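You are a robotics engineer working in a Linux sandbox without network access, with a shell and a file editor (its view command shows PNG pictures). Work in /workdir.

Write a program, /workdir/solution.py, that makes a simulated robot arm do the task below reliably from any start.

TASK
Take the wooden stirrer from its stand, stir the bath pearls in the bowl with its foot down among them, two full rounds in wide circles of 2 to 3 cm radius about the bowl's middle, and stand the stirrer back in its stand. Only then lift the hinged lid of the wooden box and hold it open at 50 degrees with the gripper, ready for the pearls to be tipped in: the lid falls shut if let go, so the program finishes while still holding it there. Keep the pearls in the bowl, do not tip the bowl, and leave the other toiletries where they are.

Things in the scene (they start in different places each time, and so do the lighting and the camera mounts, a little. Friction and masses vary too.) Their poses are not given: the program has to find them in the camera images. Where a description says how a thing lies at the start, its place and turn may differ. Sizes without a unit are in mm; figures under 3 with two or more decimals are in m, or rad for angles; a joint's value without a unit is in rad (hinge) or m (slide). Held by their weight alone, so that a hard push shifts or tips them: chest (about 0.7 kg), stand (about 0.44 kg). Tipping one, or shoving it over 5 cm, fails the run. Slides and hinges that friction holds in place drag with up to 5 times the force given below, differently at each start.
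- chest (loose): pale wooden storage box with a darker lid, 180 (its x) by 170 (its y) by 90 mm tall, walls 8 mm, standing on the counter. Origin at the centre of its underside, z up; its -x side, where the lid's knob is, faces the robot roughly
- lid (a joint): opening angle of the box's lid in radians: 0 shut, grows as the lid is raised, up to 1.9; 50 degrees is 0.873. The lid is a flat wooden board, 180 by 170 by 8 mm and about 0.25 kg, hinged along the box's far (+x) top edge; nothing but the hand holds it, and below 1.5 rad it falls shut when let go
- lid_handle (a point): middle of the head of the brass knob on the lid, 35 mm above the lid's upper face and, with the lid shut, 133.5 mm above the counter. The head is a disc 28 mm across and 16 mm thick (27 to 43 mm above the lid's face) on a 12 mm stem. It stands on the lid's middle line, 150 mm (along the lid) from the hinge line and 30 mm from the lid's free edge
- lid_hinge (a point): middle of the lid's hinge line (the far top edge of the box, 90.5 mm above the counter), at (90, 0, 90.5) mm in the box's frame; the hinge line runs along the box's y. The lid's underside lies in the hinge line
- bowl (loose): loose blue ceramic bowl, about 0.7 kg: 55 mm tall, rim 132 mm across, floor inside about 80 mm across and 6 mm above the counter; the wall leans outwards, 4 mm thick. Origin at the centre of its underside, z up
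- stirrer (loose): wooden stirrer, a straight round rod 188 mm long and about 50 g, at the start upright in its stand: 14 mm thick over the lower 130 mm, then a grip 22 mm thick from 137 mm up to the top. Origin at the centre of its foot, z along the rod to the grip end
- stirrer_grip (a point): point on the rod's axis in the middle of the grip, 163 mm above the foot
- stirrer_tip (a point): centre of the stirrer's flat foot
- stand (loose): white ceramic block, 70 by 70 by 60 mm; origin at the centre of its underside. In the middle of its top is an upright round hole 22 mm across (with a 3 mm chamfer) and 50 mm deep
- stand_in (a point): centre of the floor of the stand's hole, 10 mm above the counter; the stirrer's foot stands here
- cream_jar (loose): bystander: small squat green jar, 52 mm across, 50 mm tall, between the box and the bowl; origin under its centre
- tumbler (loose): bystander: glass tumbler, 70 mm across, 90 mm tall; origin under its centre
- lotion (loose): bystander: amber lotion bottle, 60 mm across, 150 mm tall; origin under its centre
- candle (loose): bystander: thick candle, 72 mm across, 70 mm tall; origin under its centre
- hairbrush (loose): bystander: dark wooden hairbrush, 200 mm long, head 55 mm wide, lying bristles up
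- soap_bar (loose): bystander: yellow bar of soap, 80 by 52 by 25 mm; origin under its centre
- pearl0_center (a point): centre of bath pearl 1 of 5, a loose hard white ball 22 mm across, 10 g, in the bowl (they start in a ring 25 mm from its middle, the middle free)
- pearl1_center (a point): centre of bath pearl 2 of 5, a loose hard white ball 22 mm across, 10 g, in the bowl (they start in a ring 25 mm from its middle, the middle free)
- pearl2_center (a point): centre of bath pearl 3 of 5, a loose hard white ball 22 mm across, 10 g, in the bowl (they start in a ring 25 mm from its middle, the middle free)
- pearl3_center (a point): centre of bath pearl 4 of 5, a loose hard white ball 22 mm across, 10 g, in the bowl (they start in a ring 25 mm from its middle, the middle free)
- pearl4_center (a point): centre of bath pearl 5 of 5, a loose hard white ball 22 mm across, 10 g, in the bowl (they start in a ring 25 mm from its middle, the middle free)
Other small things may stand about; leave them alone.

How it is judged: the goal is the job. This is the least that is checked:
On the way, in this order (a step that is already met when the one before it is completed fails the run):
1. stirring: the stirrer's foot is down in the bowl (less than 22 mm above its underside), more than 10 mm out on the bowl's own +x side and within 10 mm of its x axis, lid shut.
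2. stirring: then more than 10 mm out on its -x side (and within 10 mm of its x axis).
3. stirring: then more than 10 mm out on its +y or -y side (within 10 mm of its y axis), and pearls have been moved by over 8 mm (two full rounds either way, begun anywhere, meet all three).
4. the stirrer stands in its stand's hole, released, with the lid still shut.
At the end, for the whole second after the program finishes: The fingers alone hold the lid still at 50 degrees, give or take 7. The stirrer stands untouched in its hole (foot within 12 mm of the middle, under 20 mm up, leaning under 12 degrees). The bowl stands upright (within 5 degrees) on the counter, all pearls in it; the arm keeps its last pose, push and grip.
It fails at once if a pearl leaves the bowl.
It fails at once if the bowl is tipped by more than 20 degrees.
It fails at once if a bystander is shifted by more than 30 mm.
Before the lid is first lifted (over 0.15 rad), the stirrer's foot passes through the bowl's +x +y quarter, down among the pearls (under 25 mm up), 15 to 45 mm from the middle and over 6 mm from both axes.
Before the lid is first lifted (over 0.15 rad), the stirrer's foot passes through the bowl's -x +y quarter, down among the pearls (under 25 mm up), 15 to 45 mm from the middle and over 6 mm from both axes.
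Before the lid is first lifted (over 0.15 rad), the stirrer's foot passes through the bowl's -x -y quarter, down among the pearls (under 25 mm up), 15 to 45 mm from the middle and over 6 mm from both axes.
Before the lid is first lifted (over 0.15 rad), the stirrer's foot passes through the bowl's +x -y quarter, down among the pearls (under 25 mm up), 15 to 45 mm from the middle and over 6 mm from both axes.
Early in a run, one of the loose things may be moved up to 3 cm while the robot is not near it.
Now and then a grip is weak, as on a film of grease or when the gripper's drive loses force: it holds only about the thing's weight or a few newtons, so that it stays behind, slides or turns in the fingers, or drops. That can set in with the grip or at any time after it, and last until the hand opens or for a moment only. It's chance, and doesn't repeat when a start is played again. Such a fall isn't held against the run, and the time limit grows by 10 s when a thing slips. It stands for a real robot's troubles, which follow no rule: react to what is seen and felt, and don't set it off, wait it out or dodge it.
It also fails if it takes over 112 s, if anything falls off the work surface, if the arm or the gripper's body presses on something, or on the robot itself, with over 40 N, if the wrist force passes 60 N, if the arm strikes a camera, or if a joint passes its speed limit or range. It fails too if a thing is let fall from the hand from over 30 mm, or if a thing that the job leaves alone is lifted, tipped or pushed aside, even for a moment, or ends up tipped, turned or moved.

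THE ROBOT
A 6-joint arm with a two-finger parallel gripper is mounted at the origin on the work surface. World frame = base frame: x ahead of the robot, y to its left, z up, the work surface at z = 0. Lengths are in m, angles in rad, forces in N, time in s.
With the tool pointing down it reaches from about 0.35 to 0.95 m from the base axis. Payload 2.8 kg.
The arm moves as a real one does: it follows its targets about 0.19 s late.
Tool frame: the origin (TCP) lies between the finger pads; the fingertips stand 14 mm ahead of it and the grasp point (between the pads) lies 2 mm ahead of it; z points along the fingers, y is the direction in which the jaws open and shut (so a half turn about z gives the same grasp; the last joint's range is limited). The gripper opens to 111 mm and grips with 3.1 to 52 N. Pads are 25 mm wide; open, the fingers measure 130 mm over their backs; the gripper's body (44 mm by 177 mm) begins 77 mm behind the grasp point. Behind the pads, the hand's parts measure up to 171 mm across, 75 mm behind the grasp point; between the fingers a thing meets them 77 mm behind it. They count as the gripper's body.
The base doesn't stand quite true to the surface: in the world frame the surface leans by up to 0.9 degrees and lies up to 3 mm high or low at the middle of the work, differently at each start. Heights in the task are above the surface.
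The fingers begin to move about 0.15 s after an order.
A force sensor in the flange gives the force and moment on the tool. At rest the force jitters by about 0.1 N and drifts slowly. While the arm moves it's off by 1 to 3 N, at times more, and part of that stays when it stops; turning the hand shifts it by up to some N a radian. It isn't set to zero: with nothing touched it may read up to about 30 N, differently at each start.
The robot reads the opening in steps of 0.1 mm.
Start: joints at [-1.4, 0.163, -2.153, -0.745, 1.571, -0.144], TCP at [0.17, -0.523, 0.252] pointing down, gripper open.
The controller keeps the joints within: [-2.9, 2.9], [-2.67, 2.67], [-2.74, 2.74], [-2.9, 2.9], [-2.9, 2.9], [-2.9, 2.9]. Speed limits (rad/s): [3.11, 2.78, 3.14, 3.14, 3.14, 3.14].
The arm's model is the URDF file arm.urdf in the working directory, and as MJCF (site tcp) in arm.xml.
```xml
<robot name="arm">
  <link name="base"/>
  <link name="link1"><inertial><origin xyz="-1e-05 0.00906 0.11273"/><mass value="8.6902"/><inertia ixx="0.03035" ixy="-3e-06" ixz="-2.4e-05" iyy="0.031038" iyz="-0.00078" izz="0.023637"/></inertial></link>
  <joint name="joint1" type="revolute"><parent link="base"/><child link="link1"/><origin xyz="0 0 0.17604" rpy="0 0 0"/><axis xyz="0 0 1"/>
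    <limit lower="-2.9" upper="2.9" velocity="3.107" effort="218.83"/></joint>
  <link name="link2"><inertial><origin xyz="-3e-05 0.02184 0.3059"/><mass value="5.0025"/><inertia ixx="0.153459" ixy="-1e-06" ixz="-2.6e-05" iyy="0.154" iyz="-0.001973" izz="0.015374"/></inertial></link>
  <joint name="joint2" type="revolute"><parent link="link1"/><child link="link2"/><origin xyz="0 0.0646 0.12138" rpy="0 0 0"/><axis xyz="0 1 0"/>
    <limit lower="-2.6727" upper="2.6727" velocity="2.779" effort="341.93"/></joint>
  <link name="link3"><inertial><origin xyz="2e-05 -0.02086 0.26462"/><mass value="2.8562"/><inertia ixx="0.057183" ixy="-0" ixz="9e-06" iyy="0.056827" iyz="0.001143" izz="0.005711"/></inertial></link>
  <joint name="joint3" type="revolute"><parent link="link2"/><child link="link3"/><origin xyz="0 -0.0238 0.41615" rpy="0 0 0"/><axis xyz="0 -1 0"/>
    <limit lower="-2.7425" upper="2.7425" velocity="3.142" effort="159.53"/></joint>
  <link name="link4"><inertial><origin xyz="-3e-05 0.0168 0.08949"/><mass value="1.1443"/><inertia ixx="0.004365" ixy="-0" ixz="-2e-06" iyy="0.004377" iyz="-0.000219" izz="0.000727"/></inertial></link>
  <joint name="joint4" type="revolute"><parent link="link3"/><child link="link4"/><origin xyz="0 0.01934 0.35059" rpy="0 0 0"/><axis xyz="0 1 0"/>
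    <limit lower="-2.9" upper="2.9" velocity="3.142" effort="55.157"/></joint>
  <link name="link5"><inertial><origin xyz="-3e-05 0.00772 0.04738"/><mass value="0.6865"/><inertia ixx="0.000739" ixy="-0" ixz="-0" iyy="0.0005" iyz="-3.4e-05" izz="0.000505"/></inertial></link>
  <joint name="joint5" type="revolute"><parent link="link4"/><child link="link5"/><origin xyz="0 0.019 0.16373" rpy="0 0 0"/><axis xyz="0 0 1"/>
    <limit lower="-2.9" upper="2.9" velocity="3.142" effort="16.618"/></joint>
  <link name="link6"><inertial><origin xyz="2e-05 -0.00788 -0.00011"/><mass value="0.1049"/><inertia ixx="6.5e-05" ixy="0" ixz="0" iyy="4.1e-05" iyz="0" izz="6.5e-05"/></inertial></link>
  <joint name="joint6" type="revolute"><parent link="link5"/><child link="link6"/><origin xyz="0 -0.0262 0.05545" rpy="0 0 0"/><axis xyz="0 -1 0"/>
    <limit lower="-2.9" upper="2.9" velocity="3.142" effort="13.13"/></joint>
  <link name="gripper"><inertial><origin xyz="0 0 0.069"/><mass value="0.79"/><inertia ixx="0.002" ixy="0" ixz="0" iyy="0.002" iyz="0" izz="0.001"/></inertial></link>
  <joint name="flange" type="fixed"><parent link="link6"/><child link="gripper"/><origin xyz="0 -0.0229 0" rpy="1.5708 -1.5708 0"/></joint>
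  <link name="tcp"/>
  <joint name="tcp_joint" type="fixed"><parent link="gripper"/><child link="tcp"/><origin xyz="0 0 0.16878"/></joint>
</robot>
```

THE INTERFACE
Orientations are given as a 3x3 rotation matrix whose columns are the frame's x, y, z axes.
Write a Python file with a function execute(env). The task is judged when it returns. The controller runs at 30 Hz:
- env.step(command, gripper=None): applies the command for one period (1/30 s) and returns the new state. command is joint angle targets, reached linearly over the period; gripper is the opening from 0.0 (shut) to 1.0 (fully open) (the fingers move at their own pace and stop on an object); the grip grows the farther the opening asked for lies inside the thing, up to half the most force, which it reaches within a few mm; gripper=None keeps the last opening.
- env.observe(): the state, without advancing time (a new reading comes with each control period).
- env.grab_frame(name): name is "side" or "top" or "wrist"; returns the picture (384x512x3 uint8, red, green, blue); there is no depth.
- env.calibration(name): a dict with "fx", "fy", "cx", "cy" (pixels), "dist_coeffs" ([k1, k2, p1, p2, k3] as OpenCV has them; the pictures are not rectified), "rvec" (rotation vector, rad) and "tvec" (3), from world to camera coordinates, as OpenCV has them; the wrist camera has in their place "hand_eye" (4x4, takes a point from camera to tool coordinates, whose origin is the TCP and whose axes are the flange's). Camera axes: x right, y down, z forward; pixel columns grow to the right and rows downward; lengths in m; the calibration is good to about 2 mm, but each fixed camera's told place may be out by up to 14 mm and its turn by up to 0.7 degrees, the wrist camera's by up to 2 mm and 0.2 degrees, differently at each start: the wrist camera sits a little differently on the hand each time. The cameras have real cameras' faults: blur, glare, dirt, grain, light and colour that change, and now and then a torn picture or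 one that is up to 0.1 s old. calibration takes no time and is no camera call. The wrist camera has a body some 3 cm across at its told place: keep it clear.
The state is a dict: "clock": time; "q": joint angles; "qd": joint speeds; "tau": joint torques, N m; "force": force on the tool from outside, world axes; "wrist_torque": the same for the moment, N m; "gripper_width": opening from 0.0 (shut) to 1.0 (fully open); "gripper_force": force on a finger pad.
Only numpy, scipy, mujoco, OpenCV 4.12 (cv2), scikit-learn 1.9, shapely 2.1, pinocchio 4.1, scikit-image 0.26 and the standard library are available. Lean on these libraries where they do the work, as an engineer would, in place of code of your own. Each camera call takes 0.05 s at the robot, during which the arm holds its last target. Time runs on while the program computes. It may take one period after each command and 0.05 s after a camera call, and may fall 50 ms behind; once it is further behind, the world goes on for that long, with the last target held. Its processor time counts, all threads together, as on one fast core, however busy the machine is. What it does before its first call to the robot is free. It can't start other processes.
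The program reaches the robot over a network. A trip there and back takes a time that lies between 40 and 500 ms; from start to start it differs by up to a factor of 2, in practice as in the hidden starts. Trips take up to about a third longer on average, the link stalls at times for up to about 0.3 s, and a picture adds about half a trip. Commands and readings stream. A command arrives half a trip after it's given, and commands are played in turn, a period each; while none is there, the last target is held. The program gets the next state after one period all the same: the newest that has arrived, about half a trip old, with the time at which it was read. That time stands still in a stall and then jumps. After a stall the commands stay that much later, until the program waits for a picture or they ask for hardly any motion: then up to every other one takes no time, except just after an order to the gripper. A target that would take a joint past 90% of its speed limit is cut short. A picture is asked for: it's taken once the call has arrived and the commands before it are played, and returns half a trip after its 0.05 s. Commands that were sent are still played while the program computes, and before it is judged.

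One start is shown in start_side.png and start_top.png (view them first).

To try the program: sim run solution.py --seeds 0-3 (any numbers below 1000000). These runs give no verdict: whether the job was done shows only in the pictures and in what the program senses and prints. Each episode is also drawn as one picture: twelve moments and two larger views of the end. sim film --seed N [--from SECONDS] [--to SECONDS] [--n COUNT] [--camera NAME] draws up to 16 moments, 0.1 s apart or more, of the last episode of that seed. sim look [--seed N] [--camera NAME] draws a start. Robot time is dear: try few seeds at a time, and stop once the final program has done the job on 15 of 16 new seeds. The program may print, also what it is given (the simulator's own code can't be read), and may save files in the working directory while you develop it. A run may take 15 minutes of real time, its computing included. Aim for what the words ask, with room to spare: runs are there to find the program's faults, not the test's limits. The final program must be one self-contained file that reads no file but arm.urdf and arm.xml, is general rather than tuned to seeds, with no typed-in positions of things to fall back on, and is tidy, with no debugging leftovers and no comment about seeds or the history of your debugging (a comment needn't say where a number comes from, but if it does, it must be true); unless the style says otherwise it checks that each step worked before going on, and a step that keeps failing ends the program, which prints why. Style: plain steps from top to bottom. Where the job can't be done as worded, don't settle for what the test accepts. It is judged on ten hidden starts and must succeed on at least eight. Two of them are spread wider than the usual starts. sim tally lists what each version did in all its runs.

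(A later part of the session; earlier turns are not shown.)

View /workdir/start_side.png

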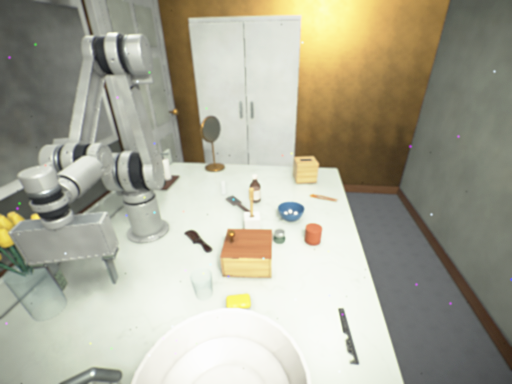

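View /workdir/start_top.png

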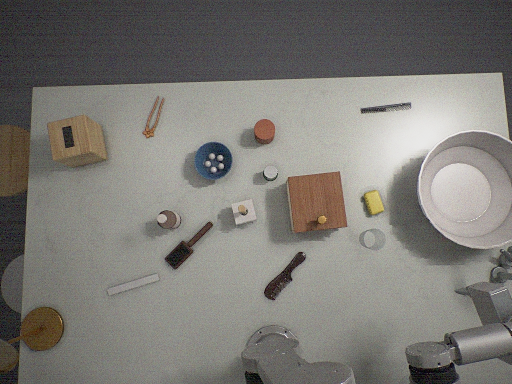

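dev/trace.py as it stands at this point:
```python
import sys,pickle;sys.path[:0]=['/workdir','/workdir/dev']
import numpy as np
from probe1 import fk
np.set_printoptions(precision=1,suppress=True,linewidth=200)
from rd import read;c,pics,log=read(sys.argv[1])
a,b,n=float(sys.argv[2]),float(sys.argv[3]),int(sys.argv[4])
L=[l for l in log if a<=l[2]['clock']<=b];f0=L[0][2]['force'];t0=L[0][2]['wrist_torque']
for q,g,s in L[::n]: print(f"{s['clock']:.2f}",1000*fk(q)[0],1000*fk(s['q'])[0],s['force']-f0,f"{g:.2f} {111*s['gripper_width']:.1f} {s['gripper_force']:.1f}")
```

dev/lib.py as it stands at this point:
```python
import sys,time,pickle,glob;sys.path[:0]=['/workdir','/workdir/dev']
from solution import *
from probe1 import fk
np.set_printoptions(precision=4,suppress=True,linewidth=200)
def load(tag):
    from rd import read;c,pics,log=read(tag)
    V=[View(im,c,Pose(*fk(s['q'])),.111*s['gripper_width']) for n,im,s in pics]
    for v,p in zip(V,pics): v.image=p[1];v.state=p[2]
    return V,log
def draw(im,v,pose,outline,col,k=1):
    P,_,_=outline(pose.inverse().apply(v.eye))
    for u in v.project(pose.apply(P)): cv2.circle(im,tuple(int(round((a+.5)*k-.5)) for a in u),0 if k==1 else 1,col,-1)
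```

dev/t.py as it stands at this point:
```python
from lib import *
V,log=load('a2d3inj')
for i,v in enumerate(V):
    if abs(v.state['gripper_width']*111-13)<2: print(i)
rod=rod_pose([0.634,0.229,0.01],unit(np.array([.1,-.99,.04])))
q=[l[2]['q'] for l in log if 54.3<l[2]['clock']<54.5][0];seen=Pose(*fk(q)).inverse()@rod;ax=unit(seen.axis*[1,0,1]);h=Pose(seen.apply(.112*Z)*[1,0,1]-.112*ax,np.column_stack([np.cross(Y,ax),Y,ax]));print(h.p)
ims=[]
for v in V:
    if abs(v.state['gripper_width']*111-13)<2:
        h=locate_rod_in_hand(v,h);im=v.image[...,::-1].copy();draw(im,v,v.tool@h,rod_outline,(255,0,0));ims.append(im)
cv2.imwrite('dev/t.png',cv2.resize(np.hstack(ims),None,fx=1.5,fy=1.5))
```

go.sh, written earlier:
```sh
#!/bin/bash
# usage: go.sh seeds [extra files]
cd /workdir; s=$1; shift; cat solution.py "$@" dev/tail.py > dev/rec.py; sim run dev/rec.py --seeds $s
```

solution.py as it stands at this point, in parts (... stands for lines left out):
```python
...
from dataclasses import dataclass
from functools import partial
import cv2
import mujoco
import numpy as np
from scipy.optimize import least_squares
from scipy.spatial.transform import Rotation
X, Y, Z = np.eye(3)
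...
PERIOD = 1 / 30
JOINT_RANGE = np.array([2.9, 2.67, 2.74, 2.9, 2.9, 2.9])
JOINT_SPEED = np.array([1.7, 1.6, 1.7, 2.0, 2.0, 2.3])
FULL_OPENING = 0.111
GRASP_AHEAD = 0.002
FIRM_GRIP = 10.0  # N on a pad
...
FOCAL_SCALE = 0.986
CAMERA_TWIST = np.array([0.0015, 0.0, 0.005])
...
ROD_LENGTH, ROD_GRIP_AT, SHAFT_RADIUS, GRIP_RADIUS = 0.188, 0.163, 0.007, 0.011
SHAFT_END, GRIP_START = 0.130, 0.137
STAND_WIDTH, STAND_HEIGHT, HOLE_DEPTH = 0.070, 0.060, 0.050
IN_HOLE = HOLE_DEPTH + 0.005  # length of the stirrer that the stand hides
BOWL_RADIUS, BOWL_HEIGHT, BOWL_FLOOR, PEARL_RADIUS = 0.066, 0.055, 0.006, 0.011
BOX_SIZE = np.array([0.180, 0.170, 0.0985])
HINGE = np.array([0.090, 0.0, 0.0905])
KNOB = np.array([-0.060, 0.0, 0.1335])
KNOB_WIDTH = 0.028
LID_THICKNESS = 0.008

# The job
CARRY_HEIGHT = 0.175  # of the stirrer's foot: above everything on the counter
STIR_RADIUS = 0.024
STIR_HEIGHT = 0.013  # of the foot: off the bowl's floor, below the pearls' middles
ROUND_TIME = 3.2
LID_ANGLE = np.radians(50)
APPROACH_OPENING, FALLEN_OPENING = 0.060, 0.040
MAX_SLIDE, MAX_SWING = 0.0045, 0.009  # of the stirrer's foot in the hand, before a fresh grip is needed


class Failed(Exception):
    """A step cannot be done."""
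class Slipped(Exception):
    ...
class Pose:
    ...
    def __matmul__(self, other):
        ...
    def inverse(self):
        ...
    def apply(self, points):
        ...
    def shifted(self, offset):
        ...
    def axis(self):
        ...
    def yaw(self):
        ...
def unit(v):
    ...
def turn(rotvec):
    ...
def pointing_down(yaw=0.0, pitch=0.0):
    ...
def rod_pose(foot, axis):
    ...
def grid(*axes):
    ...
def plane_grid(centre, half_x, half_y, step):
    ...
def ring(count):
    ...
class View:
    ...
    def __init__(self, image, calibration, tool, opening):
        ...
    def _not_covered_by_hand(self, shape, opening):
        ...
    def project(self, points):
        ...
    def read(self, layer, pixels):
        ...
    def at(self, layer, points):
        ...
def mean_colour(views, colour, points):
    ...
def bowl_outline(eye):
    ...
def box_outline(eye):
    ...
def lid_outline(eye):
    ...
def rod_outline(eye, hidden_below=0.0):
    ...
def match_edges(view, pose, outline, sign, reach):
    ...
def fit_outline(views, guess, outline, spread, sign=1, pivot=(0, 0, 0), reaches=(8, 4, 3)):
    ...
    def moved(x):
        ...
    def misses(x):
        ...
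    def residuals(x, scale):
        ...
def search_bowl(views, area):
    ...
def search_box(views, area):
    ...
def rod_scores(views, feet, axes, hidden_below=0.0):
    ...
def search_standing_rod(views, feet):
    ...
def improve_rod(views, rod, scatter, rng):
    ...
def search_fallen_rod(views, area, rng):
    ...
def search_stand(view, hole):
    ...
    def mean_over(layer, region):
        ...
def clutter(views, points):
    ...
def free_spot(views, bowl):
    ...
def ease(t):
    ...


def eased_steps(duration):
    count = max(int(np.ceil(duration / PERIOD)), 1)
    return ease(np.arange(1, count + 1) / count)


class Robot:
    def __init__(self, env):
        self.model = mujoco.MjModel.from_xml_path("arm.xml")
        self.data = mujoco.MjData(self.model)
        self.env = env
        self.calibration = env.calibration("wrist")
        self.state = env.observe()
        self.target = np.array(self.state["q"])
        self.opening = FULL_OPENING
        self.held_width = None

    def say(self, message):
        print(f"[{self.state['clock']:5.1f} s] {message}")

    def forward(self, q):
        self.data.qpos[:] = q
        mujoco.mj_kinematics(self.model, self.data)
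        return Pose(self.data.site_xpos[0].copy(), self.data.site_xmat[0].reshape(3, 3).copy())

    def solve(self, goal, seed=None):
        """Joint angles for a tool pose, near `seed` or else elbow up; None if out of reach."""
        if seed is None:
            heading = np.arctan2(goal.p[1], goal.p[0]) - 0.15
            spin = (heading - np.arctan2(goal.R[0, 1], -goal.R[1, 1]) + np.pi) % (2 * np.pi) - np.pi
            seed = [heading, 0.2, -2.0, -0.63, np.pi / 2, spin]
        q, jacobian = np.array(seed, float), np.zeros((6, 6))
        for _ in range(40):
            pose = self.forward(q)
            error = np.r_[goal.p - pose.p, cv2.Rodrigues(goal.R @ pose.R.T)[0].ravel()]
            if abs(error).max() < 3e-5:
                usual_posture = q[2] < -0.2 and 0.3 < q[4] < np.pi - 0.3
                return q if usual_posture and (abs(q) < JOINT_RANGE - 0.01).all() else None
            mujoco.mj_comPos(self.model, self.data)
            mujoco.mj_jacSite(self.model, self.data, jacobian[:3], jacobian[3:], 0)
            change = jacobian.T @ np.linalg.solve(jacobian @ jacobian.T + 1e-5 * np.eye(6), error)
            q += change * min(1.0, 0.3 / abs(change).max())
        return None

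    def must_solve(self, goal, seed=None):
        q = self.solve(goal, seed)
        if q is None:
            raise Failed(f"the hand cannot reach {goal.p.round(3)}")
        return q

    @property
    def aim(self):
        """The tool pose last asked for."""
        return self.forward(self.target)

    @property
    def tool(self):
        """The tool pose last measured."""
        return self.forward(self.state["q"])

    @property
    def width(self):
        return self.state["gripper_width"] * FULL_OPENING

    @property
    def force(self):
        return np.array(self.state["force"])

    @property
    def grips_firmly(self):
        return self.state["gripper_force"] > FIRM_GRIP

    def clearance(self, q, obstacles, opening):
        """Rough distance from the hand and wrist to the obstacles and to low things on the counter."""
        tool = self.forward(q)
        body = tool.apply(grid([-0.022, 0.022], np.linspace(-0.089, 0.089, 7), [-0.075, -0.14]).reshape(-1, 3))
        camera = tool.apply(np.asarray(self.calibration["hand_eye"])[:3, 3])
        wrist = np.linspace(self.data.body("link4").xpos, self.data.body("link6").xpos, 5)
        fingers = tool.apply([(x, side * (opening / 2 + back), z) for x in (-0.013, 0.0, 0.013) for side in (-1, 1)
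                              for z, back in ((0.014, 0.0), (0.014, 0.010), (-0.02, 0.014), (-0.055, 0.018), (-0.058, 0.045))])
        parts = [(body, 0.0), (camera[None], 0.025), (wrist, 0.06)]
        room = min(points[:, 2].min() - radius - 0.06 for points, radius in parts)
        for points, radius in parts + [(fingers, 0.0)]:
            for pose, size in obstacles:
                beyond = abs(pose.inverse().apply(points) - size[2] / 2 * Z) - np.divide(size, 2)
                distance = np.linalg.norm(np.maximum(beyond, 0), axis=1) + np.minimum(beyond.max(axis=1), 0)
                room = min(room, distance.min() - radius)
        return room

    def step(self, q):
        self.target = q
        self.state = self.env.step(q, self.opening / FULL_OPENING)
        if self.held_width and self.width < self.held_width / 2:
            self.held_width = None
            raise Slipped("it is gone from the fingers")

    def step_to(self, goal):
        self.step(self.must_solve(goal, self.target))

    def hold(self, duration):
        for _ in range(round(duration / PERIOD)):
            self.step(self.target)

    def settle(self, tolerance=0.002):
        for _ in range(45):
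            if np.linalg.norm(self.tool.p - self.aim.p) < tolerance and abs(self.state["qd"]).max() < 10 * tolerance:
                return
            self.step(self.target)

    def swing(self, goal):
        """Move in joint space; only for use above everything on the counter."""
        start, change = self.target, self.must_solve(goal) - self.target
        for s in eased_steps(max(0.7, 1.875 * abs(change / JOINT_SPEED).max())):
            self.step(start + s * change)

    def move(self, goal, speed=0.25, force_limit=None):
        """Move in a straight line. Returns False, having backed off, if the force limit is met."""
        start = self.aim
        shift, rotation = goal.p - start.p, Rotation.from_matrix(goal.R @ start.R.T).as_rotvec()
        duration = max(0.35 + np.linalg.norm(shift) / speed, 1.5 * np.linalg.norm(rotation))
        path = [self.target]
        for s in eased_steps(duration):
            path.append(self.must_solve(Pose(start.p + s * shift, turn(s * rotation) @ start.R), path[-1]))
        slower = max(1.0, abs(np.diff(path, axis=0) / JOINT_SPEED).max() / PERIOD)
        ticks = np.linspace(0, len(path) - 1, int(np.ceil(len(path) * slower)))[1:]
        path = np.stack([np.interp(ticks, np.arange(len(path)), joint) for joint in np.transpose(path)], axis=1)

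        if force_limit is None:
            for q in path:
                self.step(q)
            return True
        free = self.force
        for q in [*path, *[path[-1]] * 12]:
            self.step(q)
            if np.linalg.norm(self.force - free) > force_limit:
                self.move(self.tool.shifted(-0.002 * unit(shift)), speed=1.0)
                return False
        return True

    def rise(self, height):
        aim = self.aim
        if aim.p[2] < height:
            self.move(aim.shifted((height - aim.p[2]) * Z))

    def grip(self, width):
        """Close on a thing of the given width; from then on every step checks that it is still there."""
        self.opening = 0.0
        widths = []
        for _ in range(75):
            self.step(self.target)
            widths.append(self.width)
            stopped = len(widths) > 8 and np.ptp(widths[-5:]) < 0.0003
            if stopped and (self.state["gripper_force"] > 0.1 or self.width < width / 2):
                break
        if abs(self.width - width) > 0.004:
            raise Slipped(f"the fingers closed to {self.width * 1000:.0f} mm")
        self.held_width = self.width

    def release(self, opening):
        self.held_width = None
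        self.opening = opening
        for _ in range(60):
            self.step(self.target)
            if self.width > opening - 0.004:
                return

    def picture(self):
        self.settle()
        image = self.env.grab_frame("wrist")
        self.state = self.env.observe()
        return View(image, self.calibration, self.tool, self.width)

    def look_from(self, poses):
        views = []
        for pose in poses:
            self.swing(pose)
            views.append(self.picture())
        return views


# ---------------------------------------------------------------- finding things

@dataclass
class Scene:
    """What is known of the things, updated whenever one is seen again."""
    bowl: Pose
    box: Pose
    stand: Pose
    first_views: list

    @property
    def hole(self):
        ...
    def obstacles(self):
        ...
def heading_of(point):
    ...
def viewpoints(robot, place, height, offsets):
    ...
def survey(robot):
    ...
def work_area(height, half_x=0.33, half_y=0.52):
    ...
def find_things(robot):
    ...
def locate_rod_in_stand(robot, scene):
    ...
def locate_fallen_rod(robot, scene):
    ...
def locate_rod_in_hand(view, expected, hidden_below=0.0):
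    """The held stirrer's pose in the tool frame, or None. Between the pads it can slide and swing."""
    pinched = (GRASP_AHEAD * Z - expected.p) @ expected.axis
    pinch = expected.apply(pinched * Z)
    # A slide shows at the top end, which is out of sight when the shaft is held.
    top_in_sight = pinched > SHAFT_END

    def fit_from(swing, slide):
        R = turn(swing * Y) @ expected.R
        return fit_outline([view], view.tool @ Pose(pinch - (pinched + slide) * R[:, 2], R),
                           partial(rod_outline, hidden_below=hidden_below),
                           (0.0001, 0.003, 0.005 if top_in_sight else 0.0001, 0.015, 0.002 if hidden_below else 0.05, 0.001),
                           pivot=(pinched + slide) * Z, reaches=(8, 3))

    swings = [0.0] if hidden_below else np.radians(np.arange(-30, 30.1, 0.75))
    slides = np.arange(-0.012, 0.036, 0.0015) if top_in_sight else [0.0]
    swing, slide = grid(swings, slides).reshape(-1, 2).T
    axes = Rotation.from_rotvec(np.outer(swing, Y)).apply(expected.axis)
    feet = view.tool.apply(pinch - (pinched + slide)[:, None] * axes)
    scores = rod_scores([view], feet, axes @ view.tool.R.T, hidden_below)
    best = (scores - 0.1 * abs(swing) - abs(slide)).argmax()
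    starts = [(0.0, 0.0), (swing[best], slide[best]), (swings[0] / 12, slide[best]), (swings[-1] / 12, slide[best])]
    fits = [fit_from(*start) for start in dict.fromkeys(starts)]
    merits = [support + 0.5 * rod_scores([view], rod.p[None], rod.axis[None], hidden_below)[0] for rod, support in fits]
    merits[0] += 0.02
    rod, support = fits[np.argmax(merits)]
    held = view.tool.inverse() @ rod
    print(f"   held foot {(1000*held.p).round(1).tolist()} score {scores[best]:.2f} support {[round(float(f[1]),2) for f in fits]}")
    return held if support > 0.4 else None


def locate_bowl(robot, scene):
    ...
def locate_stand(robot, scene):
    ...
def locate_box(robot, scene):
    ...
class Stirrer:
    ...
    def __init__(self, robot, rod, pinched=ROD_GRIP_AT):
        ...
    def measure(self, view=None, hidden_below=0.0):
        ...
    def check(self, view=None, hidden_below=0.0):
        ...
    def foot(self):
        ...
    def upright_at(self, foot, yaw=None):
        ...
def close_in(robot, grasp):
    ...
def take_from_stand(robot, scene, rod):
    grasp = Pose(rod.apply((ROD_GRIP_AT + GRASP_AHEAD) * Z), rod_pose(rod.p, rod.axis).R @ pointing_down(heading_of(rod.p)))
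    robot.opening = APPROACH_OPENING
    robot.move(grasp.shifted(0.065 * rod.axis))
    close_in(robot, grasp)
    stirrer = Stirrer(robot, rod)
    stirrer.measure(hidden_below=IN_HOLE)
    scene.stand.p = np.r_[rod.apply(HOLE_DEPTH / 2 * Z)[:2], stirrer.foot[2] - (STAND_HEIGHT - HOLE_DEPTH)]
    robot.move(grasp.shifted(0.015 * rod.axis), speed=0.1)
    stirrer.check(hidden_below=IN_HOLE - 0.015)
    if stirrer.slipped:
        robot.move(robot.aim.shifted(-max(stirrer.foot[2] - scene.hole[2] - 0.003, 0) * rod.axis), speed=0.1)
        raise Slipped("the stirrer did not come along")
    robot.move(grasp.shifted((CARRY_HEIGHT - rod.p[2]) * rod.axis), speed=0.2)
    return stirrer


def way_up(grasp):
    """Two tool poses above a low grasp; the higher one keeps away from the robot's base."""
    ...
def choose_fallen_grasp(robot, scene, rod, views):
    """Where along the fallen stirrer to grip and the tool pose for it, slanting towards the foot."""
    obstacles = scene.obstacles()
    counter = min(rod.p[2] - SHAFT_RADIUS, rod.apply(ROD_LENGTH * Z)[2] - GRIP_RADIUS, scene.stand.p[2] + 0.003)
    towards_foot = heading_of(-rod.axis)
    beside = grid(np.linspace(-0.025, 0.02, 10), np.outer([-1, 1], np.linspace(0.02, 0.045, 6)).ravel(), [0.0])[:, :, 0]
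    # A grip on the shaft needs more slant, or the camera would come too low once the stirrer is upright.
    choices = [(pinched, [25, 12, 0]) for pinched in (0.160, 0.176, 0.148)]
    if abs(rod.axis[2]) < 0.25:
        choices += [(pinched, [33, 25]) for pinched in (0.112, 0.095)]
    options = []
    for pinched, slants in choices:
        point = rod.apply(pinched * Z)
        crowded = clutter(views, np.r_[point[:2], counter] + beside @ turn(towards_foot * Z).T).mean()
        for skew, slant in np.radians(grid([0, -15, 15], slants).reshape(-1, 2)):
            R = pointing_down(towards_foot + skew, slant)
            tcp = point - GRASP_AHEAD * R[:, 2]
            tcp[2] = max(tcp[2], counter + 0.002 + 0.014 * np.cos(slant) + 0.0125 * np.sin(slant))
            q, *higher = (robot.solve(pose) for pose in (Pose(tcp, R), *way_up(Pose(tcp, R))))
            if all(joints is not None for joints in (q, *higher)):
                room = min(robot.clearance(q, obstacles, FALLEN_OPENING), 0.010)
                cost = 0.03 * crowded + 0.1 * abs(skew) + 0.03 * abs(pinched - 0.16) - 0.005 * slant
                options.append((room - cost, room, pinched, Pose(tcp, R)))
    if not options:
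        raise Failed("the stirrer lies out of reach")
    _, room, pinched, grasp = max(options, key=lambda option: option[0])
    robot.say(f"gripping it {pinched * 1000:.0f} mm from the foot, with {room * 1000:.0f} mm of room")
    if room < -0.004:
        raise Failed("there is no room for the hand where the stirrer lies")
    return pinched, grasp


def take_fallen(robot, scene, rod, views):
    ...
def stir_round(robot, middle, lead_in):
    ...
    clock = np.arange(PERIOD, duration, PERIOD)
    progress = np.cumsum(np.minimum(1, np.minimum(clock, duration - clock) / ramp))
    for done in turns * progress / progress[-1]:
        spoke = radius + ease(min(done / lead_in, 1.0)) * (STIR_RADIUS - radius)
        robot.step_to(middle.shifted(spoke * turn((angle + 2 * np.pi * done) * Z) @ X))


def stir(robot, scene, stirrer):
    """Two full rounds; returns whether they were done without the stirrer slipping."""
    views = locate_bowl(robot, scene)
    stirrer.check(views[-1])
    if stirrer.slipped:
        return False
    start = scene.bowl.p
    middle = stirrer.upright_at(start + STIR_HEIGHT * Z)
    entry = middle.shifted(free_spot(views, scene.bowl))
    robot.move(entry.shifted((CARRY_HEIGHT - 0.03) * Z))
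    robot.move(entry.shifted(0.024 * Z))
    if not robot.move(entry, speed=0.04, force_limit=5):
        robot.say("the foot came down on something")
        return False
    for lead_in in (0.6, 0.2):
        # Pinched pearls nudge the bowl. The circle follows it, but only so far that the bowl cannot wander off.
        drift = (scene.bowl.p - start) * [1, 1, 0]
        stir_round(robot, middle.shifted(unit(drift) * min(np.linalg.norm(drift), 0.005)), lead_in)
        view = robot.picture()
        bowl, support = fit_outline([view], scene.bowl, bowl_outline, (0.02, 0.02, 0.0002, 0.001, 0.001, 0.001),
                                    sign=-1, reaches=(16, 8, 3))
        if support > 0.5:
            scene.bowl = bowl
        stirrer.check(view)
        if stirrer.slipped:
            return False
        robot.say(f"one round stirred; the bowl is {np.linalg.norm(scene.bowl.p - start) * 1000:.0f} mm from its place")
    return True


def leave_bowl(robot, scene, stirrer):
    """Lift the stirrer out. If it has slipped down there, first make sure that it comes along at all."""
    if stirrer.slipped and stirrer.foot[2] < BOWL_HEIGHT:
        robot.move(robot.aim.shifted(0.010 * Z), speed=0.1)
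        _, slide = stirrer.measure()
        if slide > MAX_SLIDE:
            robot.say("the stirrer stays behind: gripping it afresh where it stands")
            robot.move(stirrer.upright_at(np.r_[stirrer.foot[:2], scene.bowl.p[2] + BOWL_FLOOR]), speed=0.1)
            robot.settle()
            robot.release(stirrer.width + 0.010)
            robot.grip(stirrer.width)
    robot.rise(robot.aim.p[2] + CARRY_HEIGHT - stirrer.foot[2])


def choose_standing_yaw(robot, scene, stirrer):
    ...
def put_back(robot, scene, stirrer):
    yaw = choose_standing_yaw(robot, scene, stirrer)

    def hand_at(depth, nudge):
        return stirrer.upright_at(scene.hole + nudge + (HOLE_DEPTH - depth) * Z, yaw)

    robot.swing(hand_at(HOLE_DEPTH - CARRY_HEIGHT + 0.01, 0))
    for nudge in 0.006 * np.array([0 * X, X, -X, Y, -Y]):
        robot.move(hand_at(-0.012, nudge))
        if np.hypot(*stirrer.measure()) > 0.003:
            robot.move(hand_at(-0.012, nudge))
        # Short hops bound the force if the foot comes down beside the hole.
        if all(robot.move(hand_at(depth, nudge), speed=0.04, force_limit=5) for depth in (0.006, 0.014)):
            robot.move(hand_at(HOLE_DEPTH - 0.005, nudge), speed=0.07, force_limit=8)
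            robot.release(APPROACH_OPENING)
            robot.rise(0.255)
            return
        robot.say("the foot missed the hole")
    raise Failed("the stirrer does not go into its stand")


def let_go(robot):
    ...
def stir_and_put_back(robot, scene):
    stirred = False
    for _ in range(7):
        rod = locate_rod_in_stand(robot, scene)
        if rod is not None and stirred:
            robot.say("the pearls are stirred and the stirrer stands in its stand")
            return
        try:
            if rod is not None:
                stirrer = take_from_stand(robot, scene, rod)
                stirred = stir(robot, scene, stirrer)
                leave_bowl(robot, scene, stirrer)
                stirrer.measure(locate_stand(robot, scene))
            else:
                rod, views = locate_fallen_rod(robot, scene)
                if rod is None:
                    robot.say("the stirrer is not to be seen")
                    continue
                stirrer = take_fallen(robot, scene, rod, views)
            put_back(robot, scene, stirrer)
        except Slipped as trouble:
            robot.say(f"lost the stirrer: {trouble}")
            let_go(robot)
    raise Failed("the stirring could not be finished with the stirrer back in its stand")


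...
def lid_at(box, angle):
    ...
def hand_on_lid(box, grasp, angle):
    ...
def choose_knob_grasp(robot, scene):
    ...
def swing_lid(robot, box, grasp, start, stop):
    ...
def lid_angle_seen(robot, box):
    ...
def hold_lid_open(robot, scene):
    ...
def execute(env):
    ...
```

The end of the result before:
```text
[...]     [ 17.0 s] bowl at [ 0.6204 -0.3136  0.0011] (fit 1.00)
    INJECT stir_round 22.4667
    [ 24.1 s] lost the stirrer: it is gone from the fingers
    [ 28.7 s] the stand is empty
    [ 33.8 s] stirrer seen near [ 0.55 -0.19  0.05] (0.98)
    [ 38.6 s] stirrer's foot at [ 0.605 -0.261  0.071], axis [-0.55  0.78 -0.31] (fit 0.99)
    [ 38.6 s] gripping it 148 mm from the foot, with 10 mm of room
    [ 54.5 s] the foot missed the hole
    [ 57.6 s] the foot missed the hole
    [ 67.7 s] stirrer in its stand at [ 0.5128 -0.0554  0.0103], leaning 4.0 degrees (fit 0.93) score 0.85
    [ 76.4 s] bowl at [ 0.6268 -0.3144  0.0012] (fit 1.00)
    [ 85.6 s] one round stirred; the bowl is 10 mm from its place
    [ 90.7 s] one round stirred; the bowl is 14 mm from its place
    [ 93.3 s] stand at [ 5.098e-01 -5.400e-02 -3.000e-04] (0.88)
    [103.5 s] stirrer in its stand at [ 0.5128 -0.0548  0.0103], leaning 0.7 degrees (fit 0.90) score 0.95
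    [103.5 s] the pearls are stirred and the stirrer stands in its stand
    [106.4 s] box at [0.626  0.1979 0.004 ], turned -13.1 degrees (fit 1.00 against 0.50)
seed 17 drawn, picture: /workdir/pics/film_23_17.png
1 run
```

```bash
cd /workdir; python3 dev/trace.py b840inj 43 64 8 | cut -c1-110;cat > dev/t.py <<'E'
from lib import *
V,log=load('b840inj')
rod=rod_pose([0.605,-0.261,0.071],unit(np.array([-.55,.78,-.31])))
q=[l[2]['q'] for l in log if 40<l[2]['clock'] and l[2]['gripper_force']>20][2];seen=Pose(*fk(q)).inverse()@rod;ax=unit(seen.axis*[1,0,1]);h=Pose(seen.apply(.148*Z)*[1,0,1]-.148*ax,np.column_stack([np.cross(Y,ax),Y,ax]));print(h.p)
ims=[]
for v in V:
    if 37<v.state['clock']<39: im=v.image[...,::-1].copy();draw(im,v,rod,rod_outline,(255,0,0));ims.append(im)
    if 40<v.state['clock']<64:
        h=locate_rod_in_hand(v,h);im=v.image[...,::-1].copy();draw(im,v,v.tool@h,rod_outline,(255,0,0));ims.append(im)
cv2.imwrite('dev/t.png',np.vstack([np.hstack(ims[:3]),np.hstack(ims[3:6])]))
E
python3 dev/t.py
```

View /workdir/dev/t.png

```text
43.01 [ 523.7 -145.2   29.8] [ 523.8 -145.2   35.6] [0. 0. 0.] 0.36 40.0 0.0
43.27 [ 523.7 -145.2   26.5] [ 523.7 -145.1   30.7] [-0.7 -0.3 -0.8] 0.36 40.0 0.0
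43.54 [ 523.7 -145.2   26. ] [ 523.6 -145.1   26.9] [-0.5 -0.  -0.9] 0.36 40.0 0.0
43.81 [ 523.7 -145.2   26. ] [ 523.8 -145.2   26.2] [-0.4 -0.2 -0.4] 0.36 40.0 0.0
44.08 [ 523.7 -145.2   26. ] [ 523.8 -145.2   26.2] [-0.4 -0.2 -0.2] 0.00 40.0 0.0
44.34 [ 523.7 -145.2   26. ] [ 523.8 -145.2   26.2] [-0.5 -0.2 -0.4] 0.00 23.6 0.0
44.61 [ 523.7 -145.2   26.9] [ 523.8 -145.2   26.2] [-0.3 -0.2 -0.3] 0.00 21.3 26.0
44.88 [ 523.7 -145.2   52.4] [ 523.8 -145.2   26.2] [-0.2 -0.2 -0.5] 0.00 21.3 26.0
45.14 [ 523.7 -145.2   93.3] [ 524.2 -145.3   43. ] [-0.9  0.2 -2.1] 0.00 21.3 26.0
45.41 [ 523.7 -145.2  106. ] [ 526.3 -146.    85.8] [-1.4 -0.2 -1.9] 0.00 21.3 26.0
45.67 [ 523.7 -145.2  127.7] [ 525.7 -145.8  106.1] [-0.6  0.  -0.8] 0.00 21.3 26.0
45.94 [ 523.7 -145.2  191.4] [ 522.4 -144.7  115.9] [-1.   0.6 -2. ] 0.00 21.3 26.0
46.21 [ 523.7 -145.2  219.9] [ 524.5 -145.4  175.3] [-1.5 -0.7  0.5] 0.00 21.3 26.0
46.48 [ 523.7 -145.2  236.7] [ 522.4 -144.7  217.1] [-0.7  0.5 -0.4] 0.00 21.3 26.0
46.74 [ 523.7 -145.2  299.7] [ 521.2 -144.3  223.5] [-0.4  0.4 -2.9] 0.00 21.3 26.0
47.01 [ 523.7 -145.2  329.9] [ 522.9 -144.9  280.1] [-1.2  0.1 -2.4] 0.00 21.3 26.0
47.27 [ 523.7 -145.2  330. ] [ 522.9 -144.9  324.7] [-0.5 -0.  -1.3] 0.00 21.3 26.0
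47.54 [ 523.7 -145.2  330. ] [ 523.3 -145.   326.6] [-0.  -0.2 -1.4] 0.00 21.3 26.0
48.19 [ 524.  -145.2  329.8] [ 523.7 -145.2  329.9] [-0.3 -0.  -1. ] 0.00 21.3 26.0
48.46 [ 533.  -145.7  322.6] [ 523.9 -145.2  330.1] [-0.3  0.2 -1.3] 0.00 21.3 26.0
48.73 [ 558.7 -145.5  300.1] [ 530.6 -145.4  329.2] [-1.2  0.1 -0.7] 0.00 21.3 26.0
48.99 [ 587.9 -138.8  268.6] [ 553.1 -145.7  309.6] [-1.5  0.1 -0.4] 0.00 21.3 26.0
49.26 [ 598.5 -121.6  246.7] [ 583.  -141.   279.8] [-1.7 -2.  -0.2] 0.00 21.3 26.0
49.52 [582.6 -97.9 250.4] [ 598.9 -126.2  254.4] [-1.3 -1.5 -0.2] 0.00 21.3 26.0
49.79 [553.1 -76.3 276.6] [ 588.6 -103.5  251.2] [-1.5 -0.1  1.9] 0.00 21.3 26.0
50.06 [528.1 -62.2 305.9] [561.  -80.9 272.2] [-2.9 -1.3  1.2] 0.00 21.3 26.0
50.33 [516.2 -56.2 321.8] [534.1 -65.  301.2] [-1.2 -1.5  1.6] 0.00 21.3 26.0
50.59 [514.5 -55.4 324.1] [519.  -57.2 320.5] [-1.8 -2.   2.9] 0.00 21.3 26.0
50.86 [514.5 -55.4 293. ] [514.9 -55.5 324.8] [-1.2 -1.7  2.5] 0.00 21.3 26.0
51.12 [514.5 -55.4 233.1] [515.  -55.5 304.2] [-2.1 -0.8  2.6] 0.00 21.3 26.0
51.39 [514.6 -55.4 221.2] [515.  -55.5 248.9] [-1.1 -0.3  1.4] 0.00 21.3 26.0
51.66 [514.6 -55.4 221.2] [514.7 -55.5 224.2] [-1.1 -1.4  2.3] 0.00 21.3 26.0
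52.25 [514.6 -55.5 221.5] [514.6 -55.5 221.3] [-1.3 -1.3  2.7] 0.00 21.3 26.0
52.52 [514.6 -55.6 222.5] [514.3 -55.4 219.2] [-1.2 -1.8  3.5] 0.00 21.3 26.0
52.78 [514.6 -55.6 218. ] [514.3 -55.4 220.6] [-1.2 -1.4  2.6] 0.00 21.3 26.0
53.05 [514.6 -55.6 207.9] [514.8 -55.5 219.8] [-1.3 -1.9  2.9] 0.00 21.3 26.0
53.32 [514.6 -55.6 204.5] [515.2 -55.5 213.2] [-1.  -2.   3.2] 0.00 21.3 26.0
53.58 [514.6 -55.6 204.5] [514.6 -55.5 205.2] [-1.6 -1.4  3.5] 0.00 21.3 26.0
53.85 [514.6 -55.6 203.8] [514.7 -55.3 204.7] [-1.1 -1.2  3. ] 0.00 21.3 26.0
54.12 [514.6 -55.6 197.7] [514.7 -55.3 204.3] [-1.7 -1.2  3.6] 0.00 21.3 26.0
54.38 [514.7 -55.4 203.8] [513.1 -55.2 203. ] [-4.6 -2.5 46.8] 0.00 21.3 26.0
54.65 [515.7 -55.4 208.9] [513.2 -55.2 202.6] [-5.  -2.9 46.9] 0.00 21.3 26.0
54.92 [520.5 -55.6 222.4] [514.3 -55.3 203.9] [-1.1 -2.   1.4] 0.00 21.3 26.0
55.18 [520.6 -55.6 222.5] [519.8 -55.7 219. ] [-0.5 -1.6  3. ] 0.00 21.3 26.0
55.77 [520.6 -55.6 222.4] [520.5 -55.8 222.3] [-1.4 -1.5  2.5] 0.00 21.3 26.0
56.04 [520.5 -55.5 216.5] [520.5 -55.8 222.4] [-1.5 -1.8  2.6] 0.00 21.3 26.0
56.31 [520.5 -55.4 206.2] [520.1 -55.6 219.7] [-0.7 -2.   3. ] 0.00 21.3 26.0
56.58 [520.5 -55.4 203.6] [521.1 -55.7 209.2] [-2.  -1.6  2.6] 0.00 21.3 26.0
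56.84 [520.5 -55.4 203.6] [520.5 -55.7 204.1] [-1.6 -1.6  3.5] 0.00 21.3 26.0
57.11 [520.5 -55.4 202.4] [520.5 -55.  204. ] [-1.3 -2.2  7.7] 0.00 21.3 26.0
57.38 [520.5 -55.3 199.3] [520.3 -54.9 203.8] [-1.8 -2.4 19. ] 0.00 21.3 26.0
57.64 [520.4 -54.9 205.9] [519.5 -55.2 203.3] [-3.3 -2.9 42.6] 0.00 21.3 26.0
57.91 [512.  -55.2 217.1] [519.5 -55.2 203.3] [-2.7 -2.8 40.7] 0.00 21.3 26.0
58.17 [508.5 -55.4 221.6] [514.5 -54.5 207.2] [-0.7 -1.4  1.9] 0.00 21.3 26.0
58.44 [508.5 -55.4 221.6] [510.5 -54.2 221. ] [-1.3 -1.8  2.7] 0.00 21.3 26.0
59.04 [508.5 -55.4 221.1] [508.7 -54.2 221.4] [-1.  -1.2  2.8] 0.00 21.3 26.0
59.31 [508.5 -55.4 213.3] [508.3 -55.1 221.3] [-0.4 -1.3  2.9] 0.00 21.3 26.0
59.58 [508.5 -55.4 204.6] [507.5 -55.3 217.5] [-1.5 -0.9  2.7] 0.00 21.3 26.0
59.84 [508.5 -55.4 203.5] [508.5 -55.5 208.5] [-0.9 -1.2  2.8] 0.00 21.3 26.0
60.11 [508.5 -55.4 203.5] [508.4 -55.5 203.9] [-1.1 -1.9  2.8] 0.00 21.3 26.0
60.38 [508.5 -55.4 200.8] [508.5 -55.5 203.7] [-1.3 -2.   3.1] 0.00 21.3 26.0
60.64 [508.5 -55.4 195.6] [508.6 -55.5 201.8] [-1.2 -1.7  2.4] 0.00 21.3 26.0
60.91 [508.5 -55.4 195.5] [508.4 -55.5 196.2] [-1.2 -1.2  2.8] 0.00 21.3 26.0
61.17 [508.5 -55.4 195.4] [508.5 -55.5 195.5] [-1.3 -1.4  3. ] 0.00 21.3 26.0
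61.44 [508.5 -55.4 184.8] [508.6 -55.5 195.4] [-1.5 -1.5  3.3] 0.00 21.3 26.0
61.71 [508.5 -55.4 167.7] [508.7 -55.5 187.7] [-0.9 -1.1  3.5] 0.00 21.3 26.0
61.98 [508.5 -55.4 164.5] [508.3 -55.4 170.6] [-1.3 -1.   2.7] 0.00 21.3 26.0
62.24 [508.5 -55.4 164.5] [508.5 -55.5 164.9] [-1.3 -1.7  3. ] 0.00 21.3 26.0
62.51 [508.5 -55.4 164.5] [508.5 -55.3 164.7] [-1.2 -1.6  2.3] 0.54 21.3 26.0
62.77 [508.5 -55.4 164.5] [508.5 -55.3 164.6] [-1.1 -1.7  3.1] 0.54 37.5 0.0
63.04 [508.5 -55.4 166.4] [508.5 -55.3 164.6] [-1.  -1.4  3.1] 0.54 59.6 0.0
63.31 [508.5 -55.4 209.8] [508.5 -55.3 164.6] [-1.2 -1.5  3.2] 0.54 60.0 0.0
63.58 [508.5 -55.4 253.2] [506.6 -55.1 192.7] [-0.1 -0.5  2.8] 0.54 60.0 0.0
63.84 [508.9 -55.9 254. ] [508.3 -55.3 241.2] [-1.2 -2.2  2.5] 0.54 60.0 0.0
[0.1471 0.     0.0192]
   held foot [146.2, -0.5, 31.8] score 0.75 support [1.0, 0.97, 0.97, 1.0]
   held foot [146.9, -0.6, 34.9] score 0.74 support [0.97, 0.97, 0.97, 0.97]
   held foot [146.5, -0.4, 32.8] score 0.75 support [1.0, 1.0, 1.0, 1.0]
   held foot [146.3, -0.4, 33.3] score 0.75 support [1.0, 1.0, 1.0, 1.0]
```

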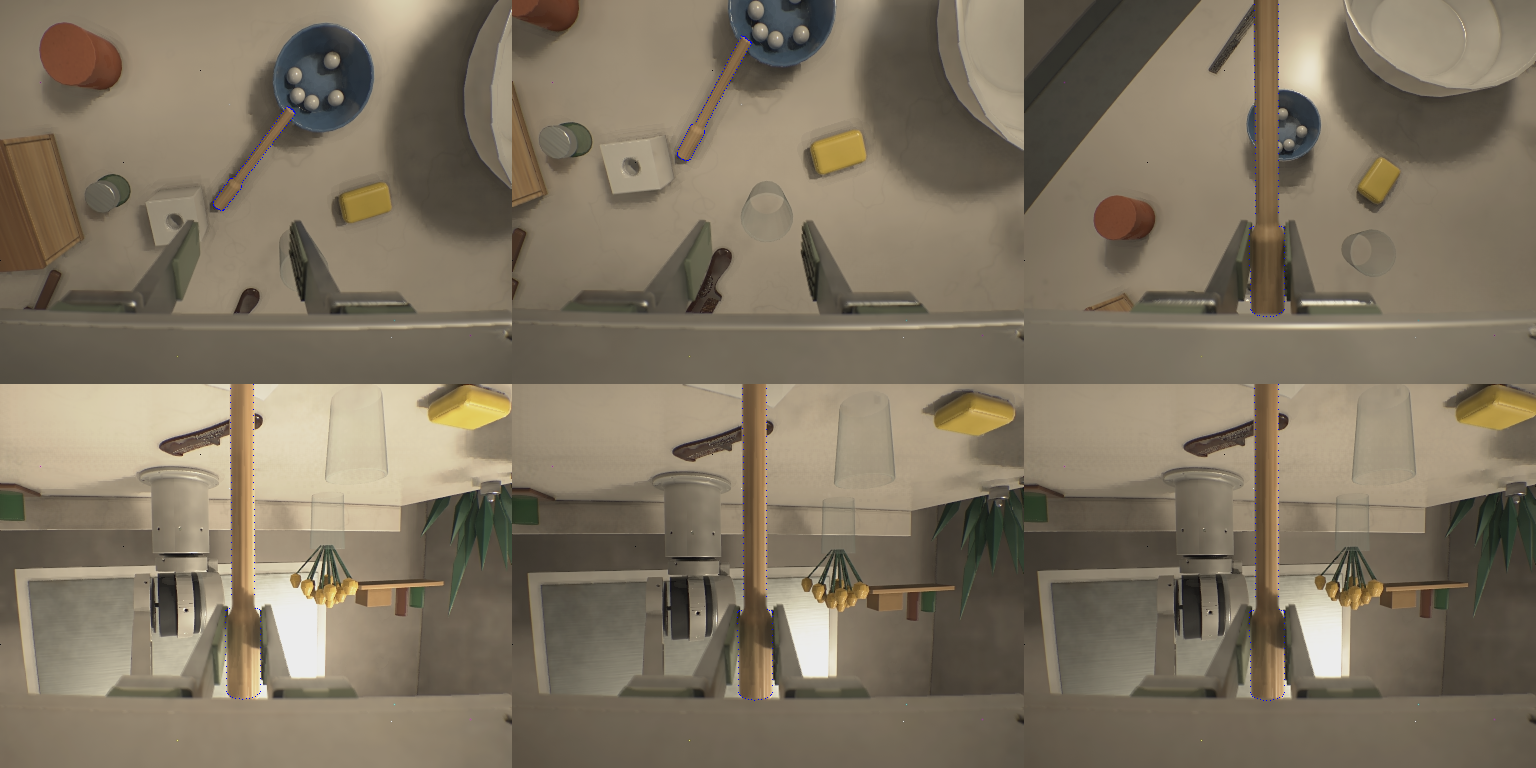

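```bash
cd /workdir; python3 - <<'E'
s=open('solution.py').read()
def rep(a,b):
    global s
    assert s.count(a)==1,a
    s=s.replace(a,b)
def between(a,b,new):
    global s
    i=s.index(a);j=s.index(b,i);s=s[:i]+new+s[j:]
rep('''    # A slide shows at the top end, which is out of sight when the shaft is held.
    top_in_sight = pinched > SHAFT_END
''','''    # A slide shows at the top end and a swing at the foot; what cannot be seen is taken to be unchanged.
    top_in_sight = pinched > SHAFT_END
    foot_in_sight = not hidden_below and view.project(view.tool.apply(expected.p))[1] > 12
''')
rep("0.002 if hidden_below else 0.05, 0.001)","0.05 if foot_in_sight else 0.0005, 0.001)")
rep("    swings = [0.0] if hidden_below else np.radians(np.arange(-30, 30.1, 0.75))\n","    swings = np.radians(np.arange(-30, 30.1, 0.75)) if foot_in_sight else [0.0]\n")
rep('''    # A grip on the shaft needs more slant, or the camera would come too low once the stirrer is upright.
    choices = [(pinched, [25, 12, 0]) for pinched in (0.160, 0.176, 0.148)]
    if abs(rod.axis[2]) < 0.25:
        choices += [(pinched, [33, 25]) for pinched in (0.112, 0.095)]
''','''    # A grip on the shaft needs some slant, or the camera would come too low once the stirrer is upright.
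    choices = [(pinched, [33, 25, 12, 0]) for pinched in (0.160, 0.176, 0.148)]
    if abs(rod.axis[2]) < 0.25:
        choices += [(0.112, [33, 25, 12]), (0.095, [33, 25])]
''')
rep("for depth in (0.006, 0.014))","for depth in (0.003, 0.008, 0.013))")
rep("            robot.move(hand_at(HOLE_DEPTH - 0.005, nudge), speed=0.07, force_limit=8)\n","            robot.move(hand_at(HOLE_DEPTH - gap, nudge), speed=0.07, force_limit=8)\n")
rep('''    yaw = choose_standing_yaw(robot, scene, stirrer)
''','''    yaw = choose_standing_yaw(robot, scene, stirrer)
    # Held by the shaft, the stirrer is let go a little higher, to keep the hand clear of low things.
    gap = 0.005 if stirrer.width > 2 * SHAFT_RADIUS else 0.016
''')
between("    def swing(self","        if force_limit is None:",'''    def swing(self, goal):
        """Move in joint space without sagging; only for use above everything on the counter."""
        start, change = self.target, self.must_solve(goal) - self.target
        lowest = min(self.aim.p[2], goal.p[2])
        path = [start]
        for s in eased_steps(max(0.7, 1.875 * abs(change / JOINT_SPEED).max())):
            q = start + s * change
            pose = self.forward(q)
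            raised = self.solve(pose.shifted(max(lowest - pose.p[2], 0.0) * Z), q)
            path.append(q if raised is None else raised)
        for q in within_speed(path):
            self.step(q)

    def move(self, goal, speed=0.25, force_limit=None):
        """Move in a straight line. Returns False, having backed off, if the force limit is met."""
        start = self.aim
        shift, rotation = goal.p - start.p, Rotation.from_matrix(goal.R @ start.R.T).as_rotvec()
        duration = max(0.35 + np.linalg.norm(shift) / speed, 1.5 * np.linalg.norm(rotation))
        path = [self.target]
        for s in eased_steps(duration):
            path.append(self.must_solve(Pose(start.p + s * shift, turn(s * rotation) @ start.R), path[-1]))
        path = within_speed(path)

''')
rep('''class Robot:''','''def within_speed(path):
    """The targets after the first, stretched in time if a joint would be too fast."""
    slower = max(1.0, abs(np.diff(path, axis=0) / JOINT_SPEED).max() / PERIOD)
    ticks = np.linspace(0, len(path) - 1, int(np.ceil(len(path) * slower)))[1:]
    return np.stack([np.interp(ticks, np.arange(len(path)), joint) for joint in np.transpose(path)], axis=1)


class Robot:''')
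rep("    first_views: list\n","    first_views: list\n    rounds_stirred: int = 0\n")
rep("ROUND_TIME = 3.2\n","ROUNDS, ROUND_TIME = 2, 3.2\n")
rep('''    """Two full rounds; returns whether they were done without the stirrer slipping."""''','''    """Stir the rounds that are still to do. A round counts only if the stirrer has not slipped in it."""''')
rep('''    if stirrer.slipped:
        return False
    start''','''    if stirrer.slipped:
        return
    start''')
rep('''on something")
        return False
    for lead_in in (0.6, 0.2):
''','''on something")
        return
    lead_in = 0.6
    while scene.rounds_stirred < ROUNDS:
''')
between("        if stirrer.slipped:\n            return False","def leave_bowl",'''        if stirrer.slipped:
            return
        scene.rounds_stirred += 1
        lead_in = 0.2
        robot.say(f"round {scene.rounds_stirred} stirred; "
                  f"the bowl is {np.linalg.norm(scene.bowl.p - start) * 1000:.0f} mm from its place")


''')
rep("    stirred = False\n","")
rep("if rod is not None and stirred:","if rod is not None and scene.rounds_stirred == ROUNDS:")
rep("stirred = stir(robot, scene, stirrer)","stir(robot, scene, stirrer)")
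open('solution.py','w').write(s)
E
echo "_hook('stir_round',4.0)" > dev/iB.py
dev/go.sh 17 dev/inject.py dev/iB.py ; dev/go.sh 18 dev/inject.py dev/iB.py | grep -v "held foot";  dev/go.sh 19 dev/inject.py dev/iA.py | grep -v "held foot"
```

```text
seed 17: ran (60.77 s, 1.0 s of it while the program computed)
  peaks (forces smoothed over 0.04 s; joint_speed as a share of its limit): {'wrist_N': 2.96, 'joint_speed': 0.71}
  printed:
    tag b840inj
    [  5.1 s] bowl at [ 0.62 -0.32] (0.76), box at [0.62 0.2 ] (0.87), stirrer at [ 0.51 -0.06] (0.82)
    [  8.5 s] stirrer in its stand at [ 0.5139 -0.0554  0.0103], leaning 0.5 degrees (fit 0.92) score 0.95
       held foot [0.0, -0.4, 165.7] score 1.00 support [0.84, 0.84]
       held foot [0.0, -0.2, 165.3] score 0.99 support [0.98, 0.98]
    [ 12.9 s] weak grip: the stirrer swung 0 mm and slid -0 mm at 9 N
    [ 13.4 s] lost the stirrer: the stirrer did not come along
    [ 17.6 s] stirrer in its stand at [ 0.5141 -0.0549  0.0087], leaning 0.8 degrees (fit 0.85) score 0.95
       held foot [-0.0, -0.1, 164.7] score 0.99 support [0.82, 0.82]
       held foot [-0.0, 0.3, 164.7] score 0.98 support [0.87, 0.87]
    [ 26.2 s] bowl at [ 0.6205 -0.3135  0.0011] (fit 1.00)
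       held foot [-4.3, 0.2, 163.8] score 0.89 support [0.86, 0.85, 0.94, 0.94]
    INJECT stir_round 33.1167
    [ 34.8 s] lost the stirrer: it is gone from the fingers
    [ 39.3 s] the stand is empty
    [ 44.4 s] stirrer seen near [ 0.73 -0.42  0.03] (0.64)
    [ 49.8 s] stirrer's foot at [ 0.637 -0.407  0.007], axis [ 0.99 -0.16  0.03] (fit 0.91)
    [ 49.8 s] gripping it 95 mm from the foot, with 10 mm of room
    [ 59.3 s] giving up: the hand cannot reach [ 0.731 -0.423  0.25 ]
seed 17 drawn, picture: /workdir/pics/film_24_17.png
1 run
seed 18: ran (40.62 s, 0.88 s of it while the program computed)
  peaks (forces smoothed over 0.04 s; joint_speed as a share of its limit): {'wrist_N': 2.96, 'joint_speed': 0.53}
  printed:
    tag b9b9inj
    [  5.0 s] bowl at [0.55 0.27] (0.76), box at [ 0.55 -0.18] (0.81), stirrer at [ 0.46 -0.01] (0.70)
    [  8.4 s] stirrer in its stand at [ 0.4635 -0.0123  0.0108], leaning 0.9 degrees (fit 0.85) score 0.91
    [ 16.9 s] bowl at [0.5441 0.267  0.0065] (fit 1.00)
    INJECT stir_round 23.8333
    [ 25.4 s] lost the stirrer: it is gone from the fingers
    [ 29.8 s] the stand is empty
    [ 34.7 s] stirrer seen near [0.4  0.11 0.02] (0.91)
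    [ 39.1 s] stirrer's foot at [0.494 0.099 0.015], axis [-0.99  0.12 -0.01] (fit 0.97)
    [ 39.1 s] giving up: the stirrer lies out of reach
seed 18 drawn, picture: /workdir/pics/film_25_18.png
1 run
seed 19: ran (103.64 s, 1.8 s of it while the program computed)
  peaks (forces smoothed over 0.04 s; joint_speed as a share of its limit): {'wrist_N': 24.97, 'joint_speed': 0.71}
  printed:
    tag 13f8inj
    [  5.1 s] bowl at [0.55 0.36] (0.83), box at [ 0.58 -0.14] (0.84), stirrer at [0.55 0.06] (0.91)
    [  8.7 s] stirrer in its stand at [0.547  0.069  0.0093], leaning 1.1 degrees (fit 0.87) score 0.93
    INJECT locate_bowl 14.299999999999999
    [ 15.9 s] lost the stirrer: it is gone from the fingers
    [ 19.8 s] the stand is empty
    [ 24.9 s] stirrer seen near [0.56 0.2  0.03] (0.98)
    [ 29.8 s] stirrer's foot at [0.546 0.111 0.01 ], axis [0.2  0.98 0.04] (fit 0.95)
    [ 29.8 s] gripping it 112 mm from the foot, with 10 mm of room
    [ 53.8 s] stirrer in its stand at [0.5508 0.0707 0.011 ], leaning 10.9 degrees (fit 0.97) score 0.52
    [ 62.8 s] bowl at [0.5439 0.3542 0.0043] (fit 1.00)
    [ 72.0 s] round 1 stirred; the bowl is 8 mm from its place
    [ 77.2 s] round 2 stirred; the bowl is 15 mm from its place
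    [ 79.8 s] stand at [ 0.5412  0.0683 -0.0009] (0.89)
    [ 91.0 s] stirrer in its stand at [0.544  0.0676 0.0146], leaning 1.0 degrees (fit 0.76) score 0.89
    [ 91.0 s] the pearls are stirred and the stirrer stands in its stand
    [ 94.2 s] box at [ 5.957e-01 -1.290e-01 -5.000e-04], turned -27.6 degrees (fit 0.98 against 0.50)
       hinge [-3.3  1.7 -0. ]
    [101.8 s] lid at 50.4 degrees (fit 0.92), grip 26 N
       hinge [-3.3  1.7 -0.1]
    [102.3 s] lid at 50.5 degrees (fit 0.92), grip 26 N
    [102.3 s] done: holding the lid open
seed 19 drawn, picture: /workdir/pics/film_26_19.png
1 run
```

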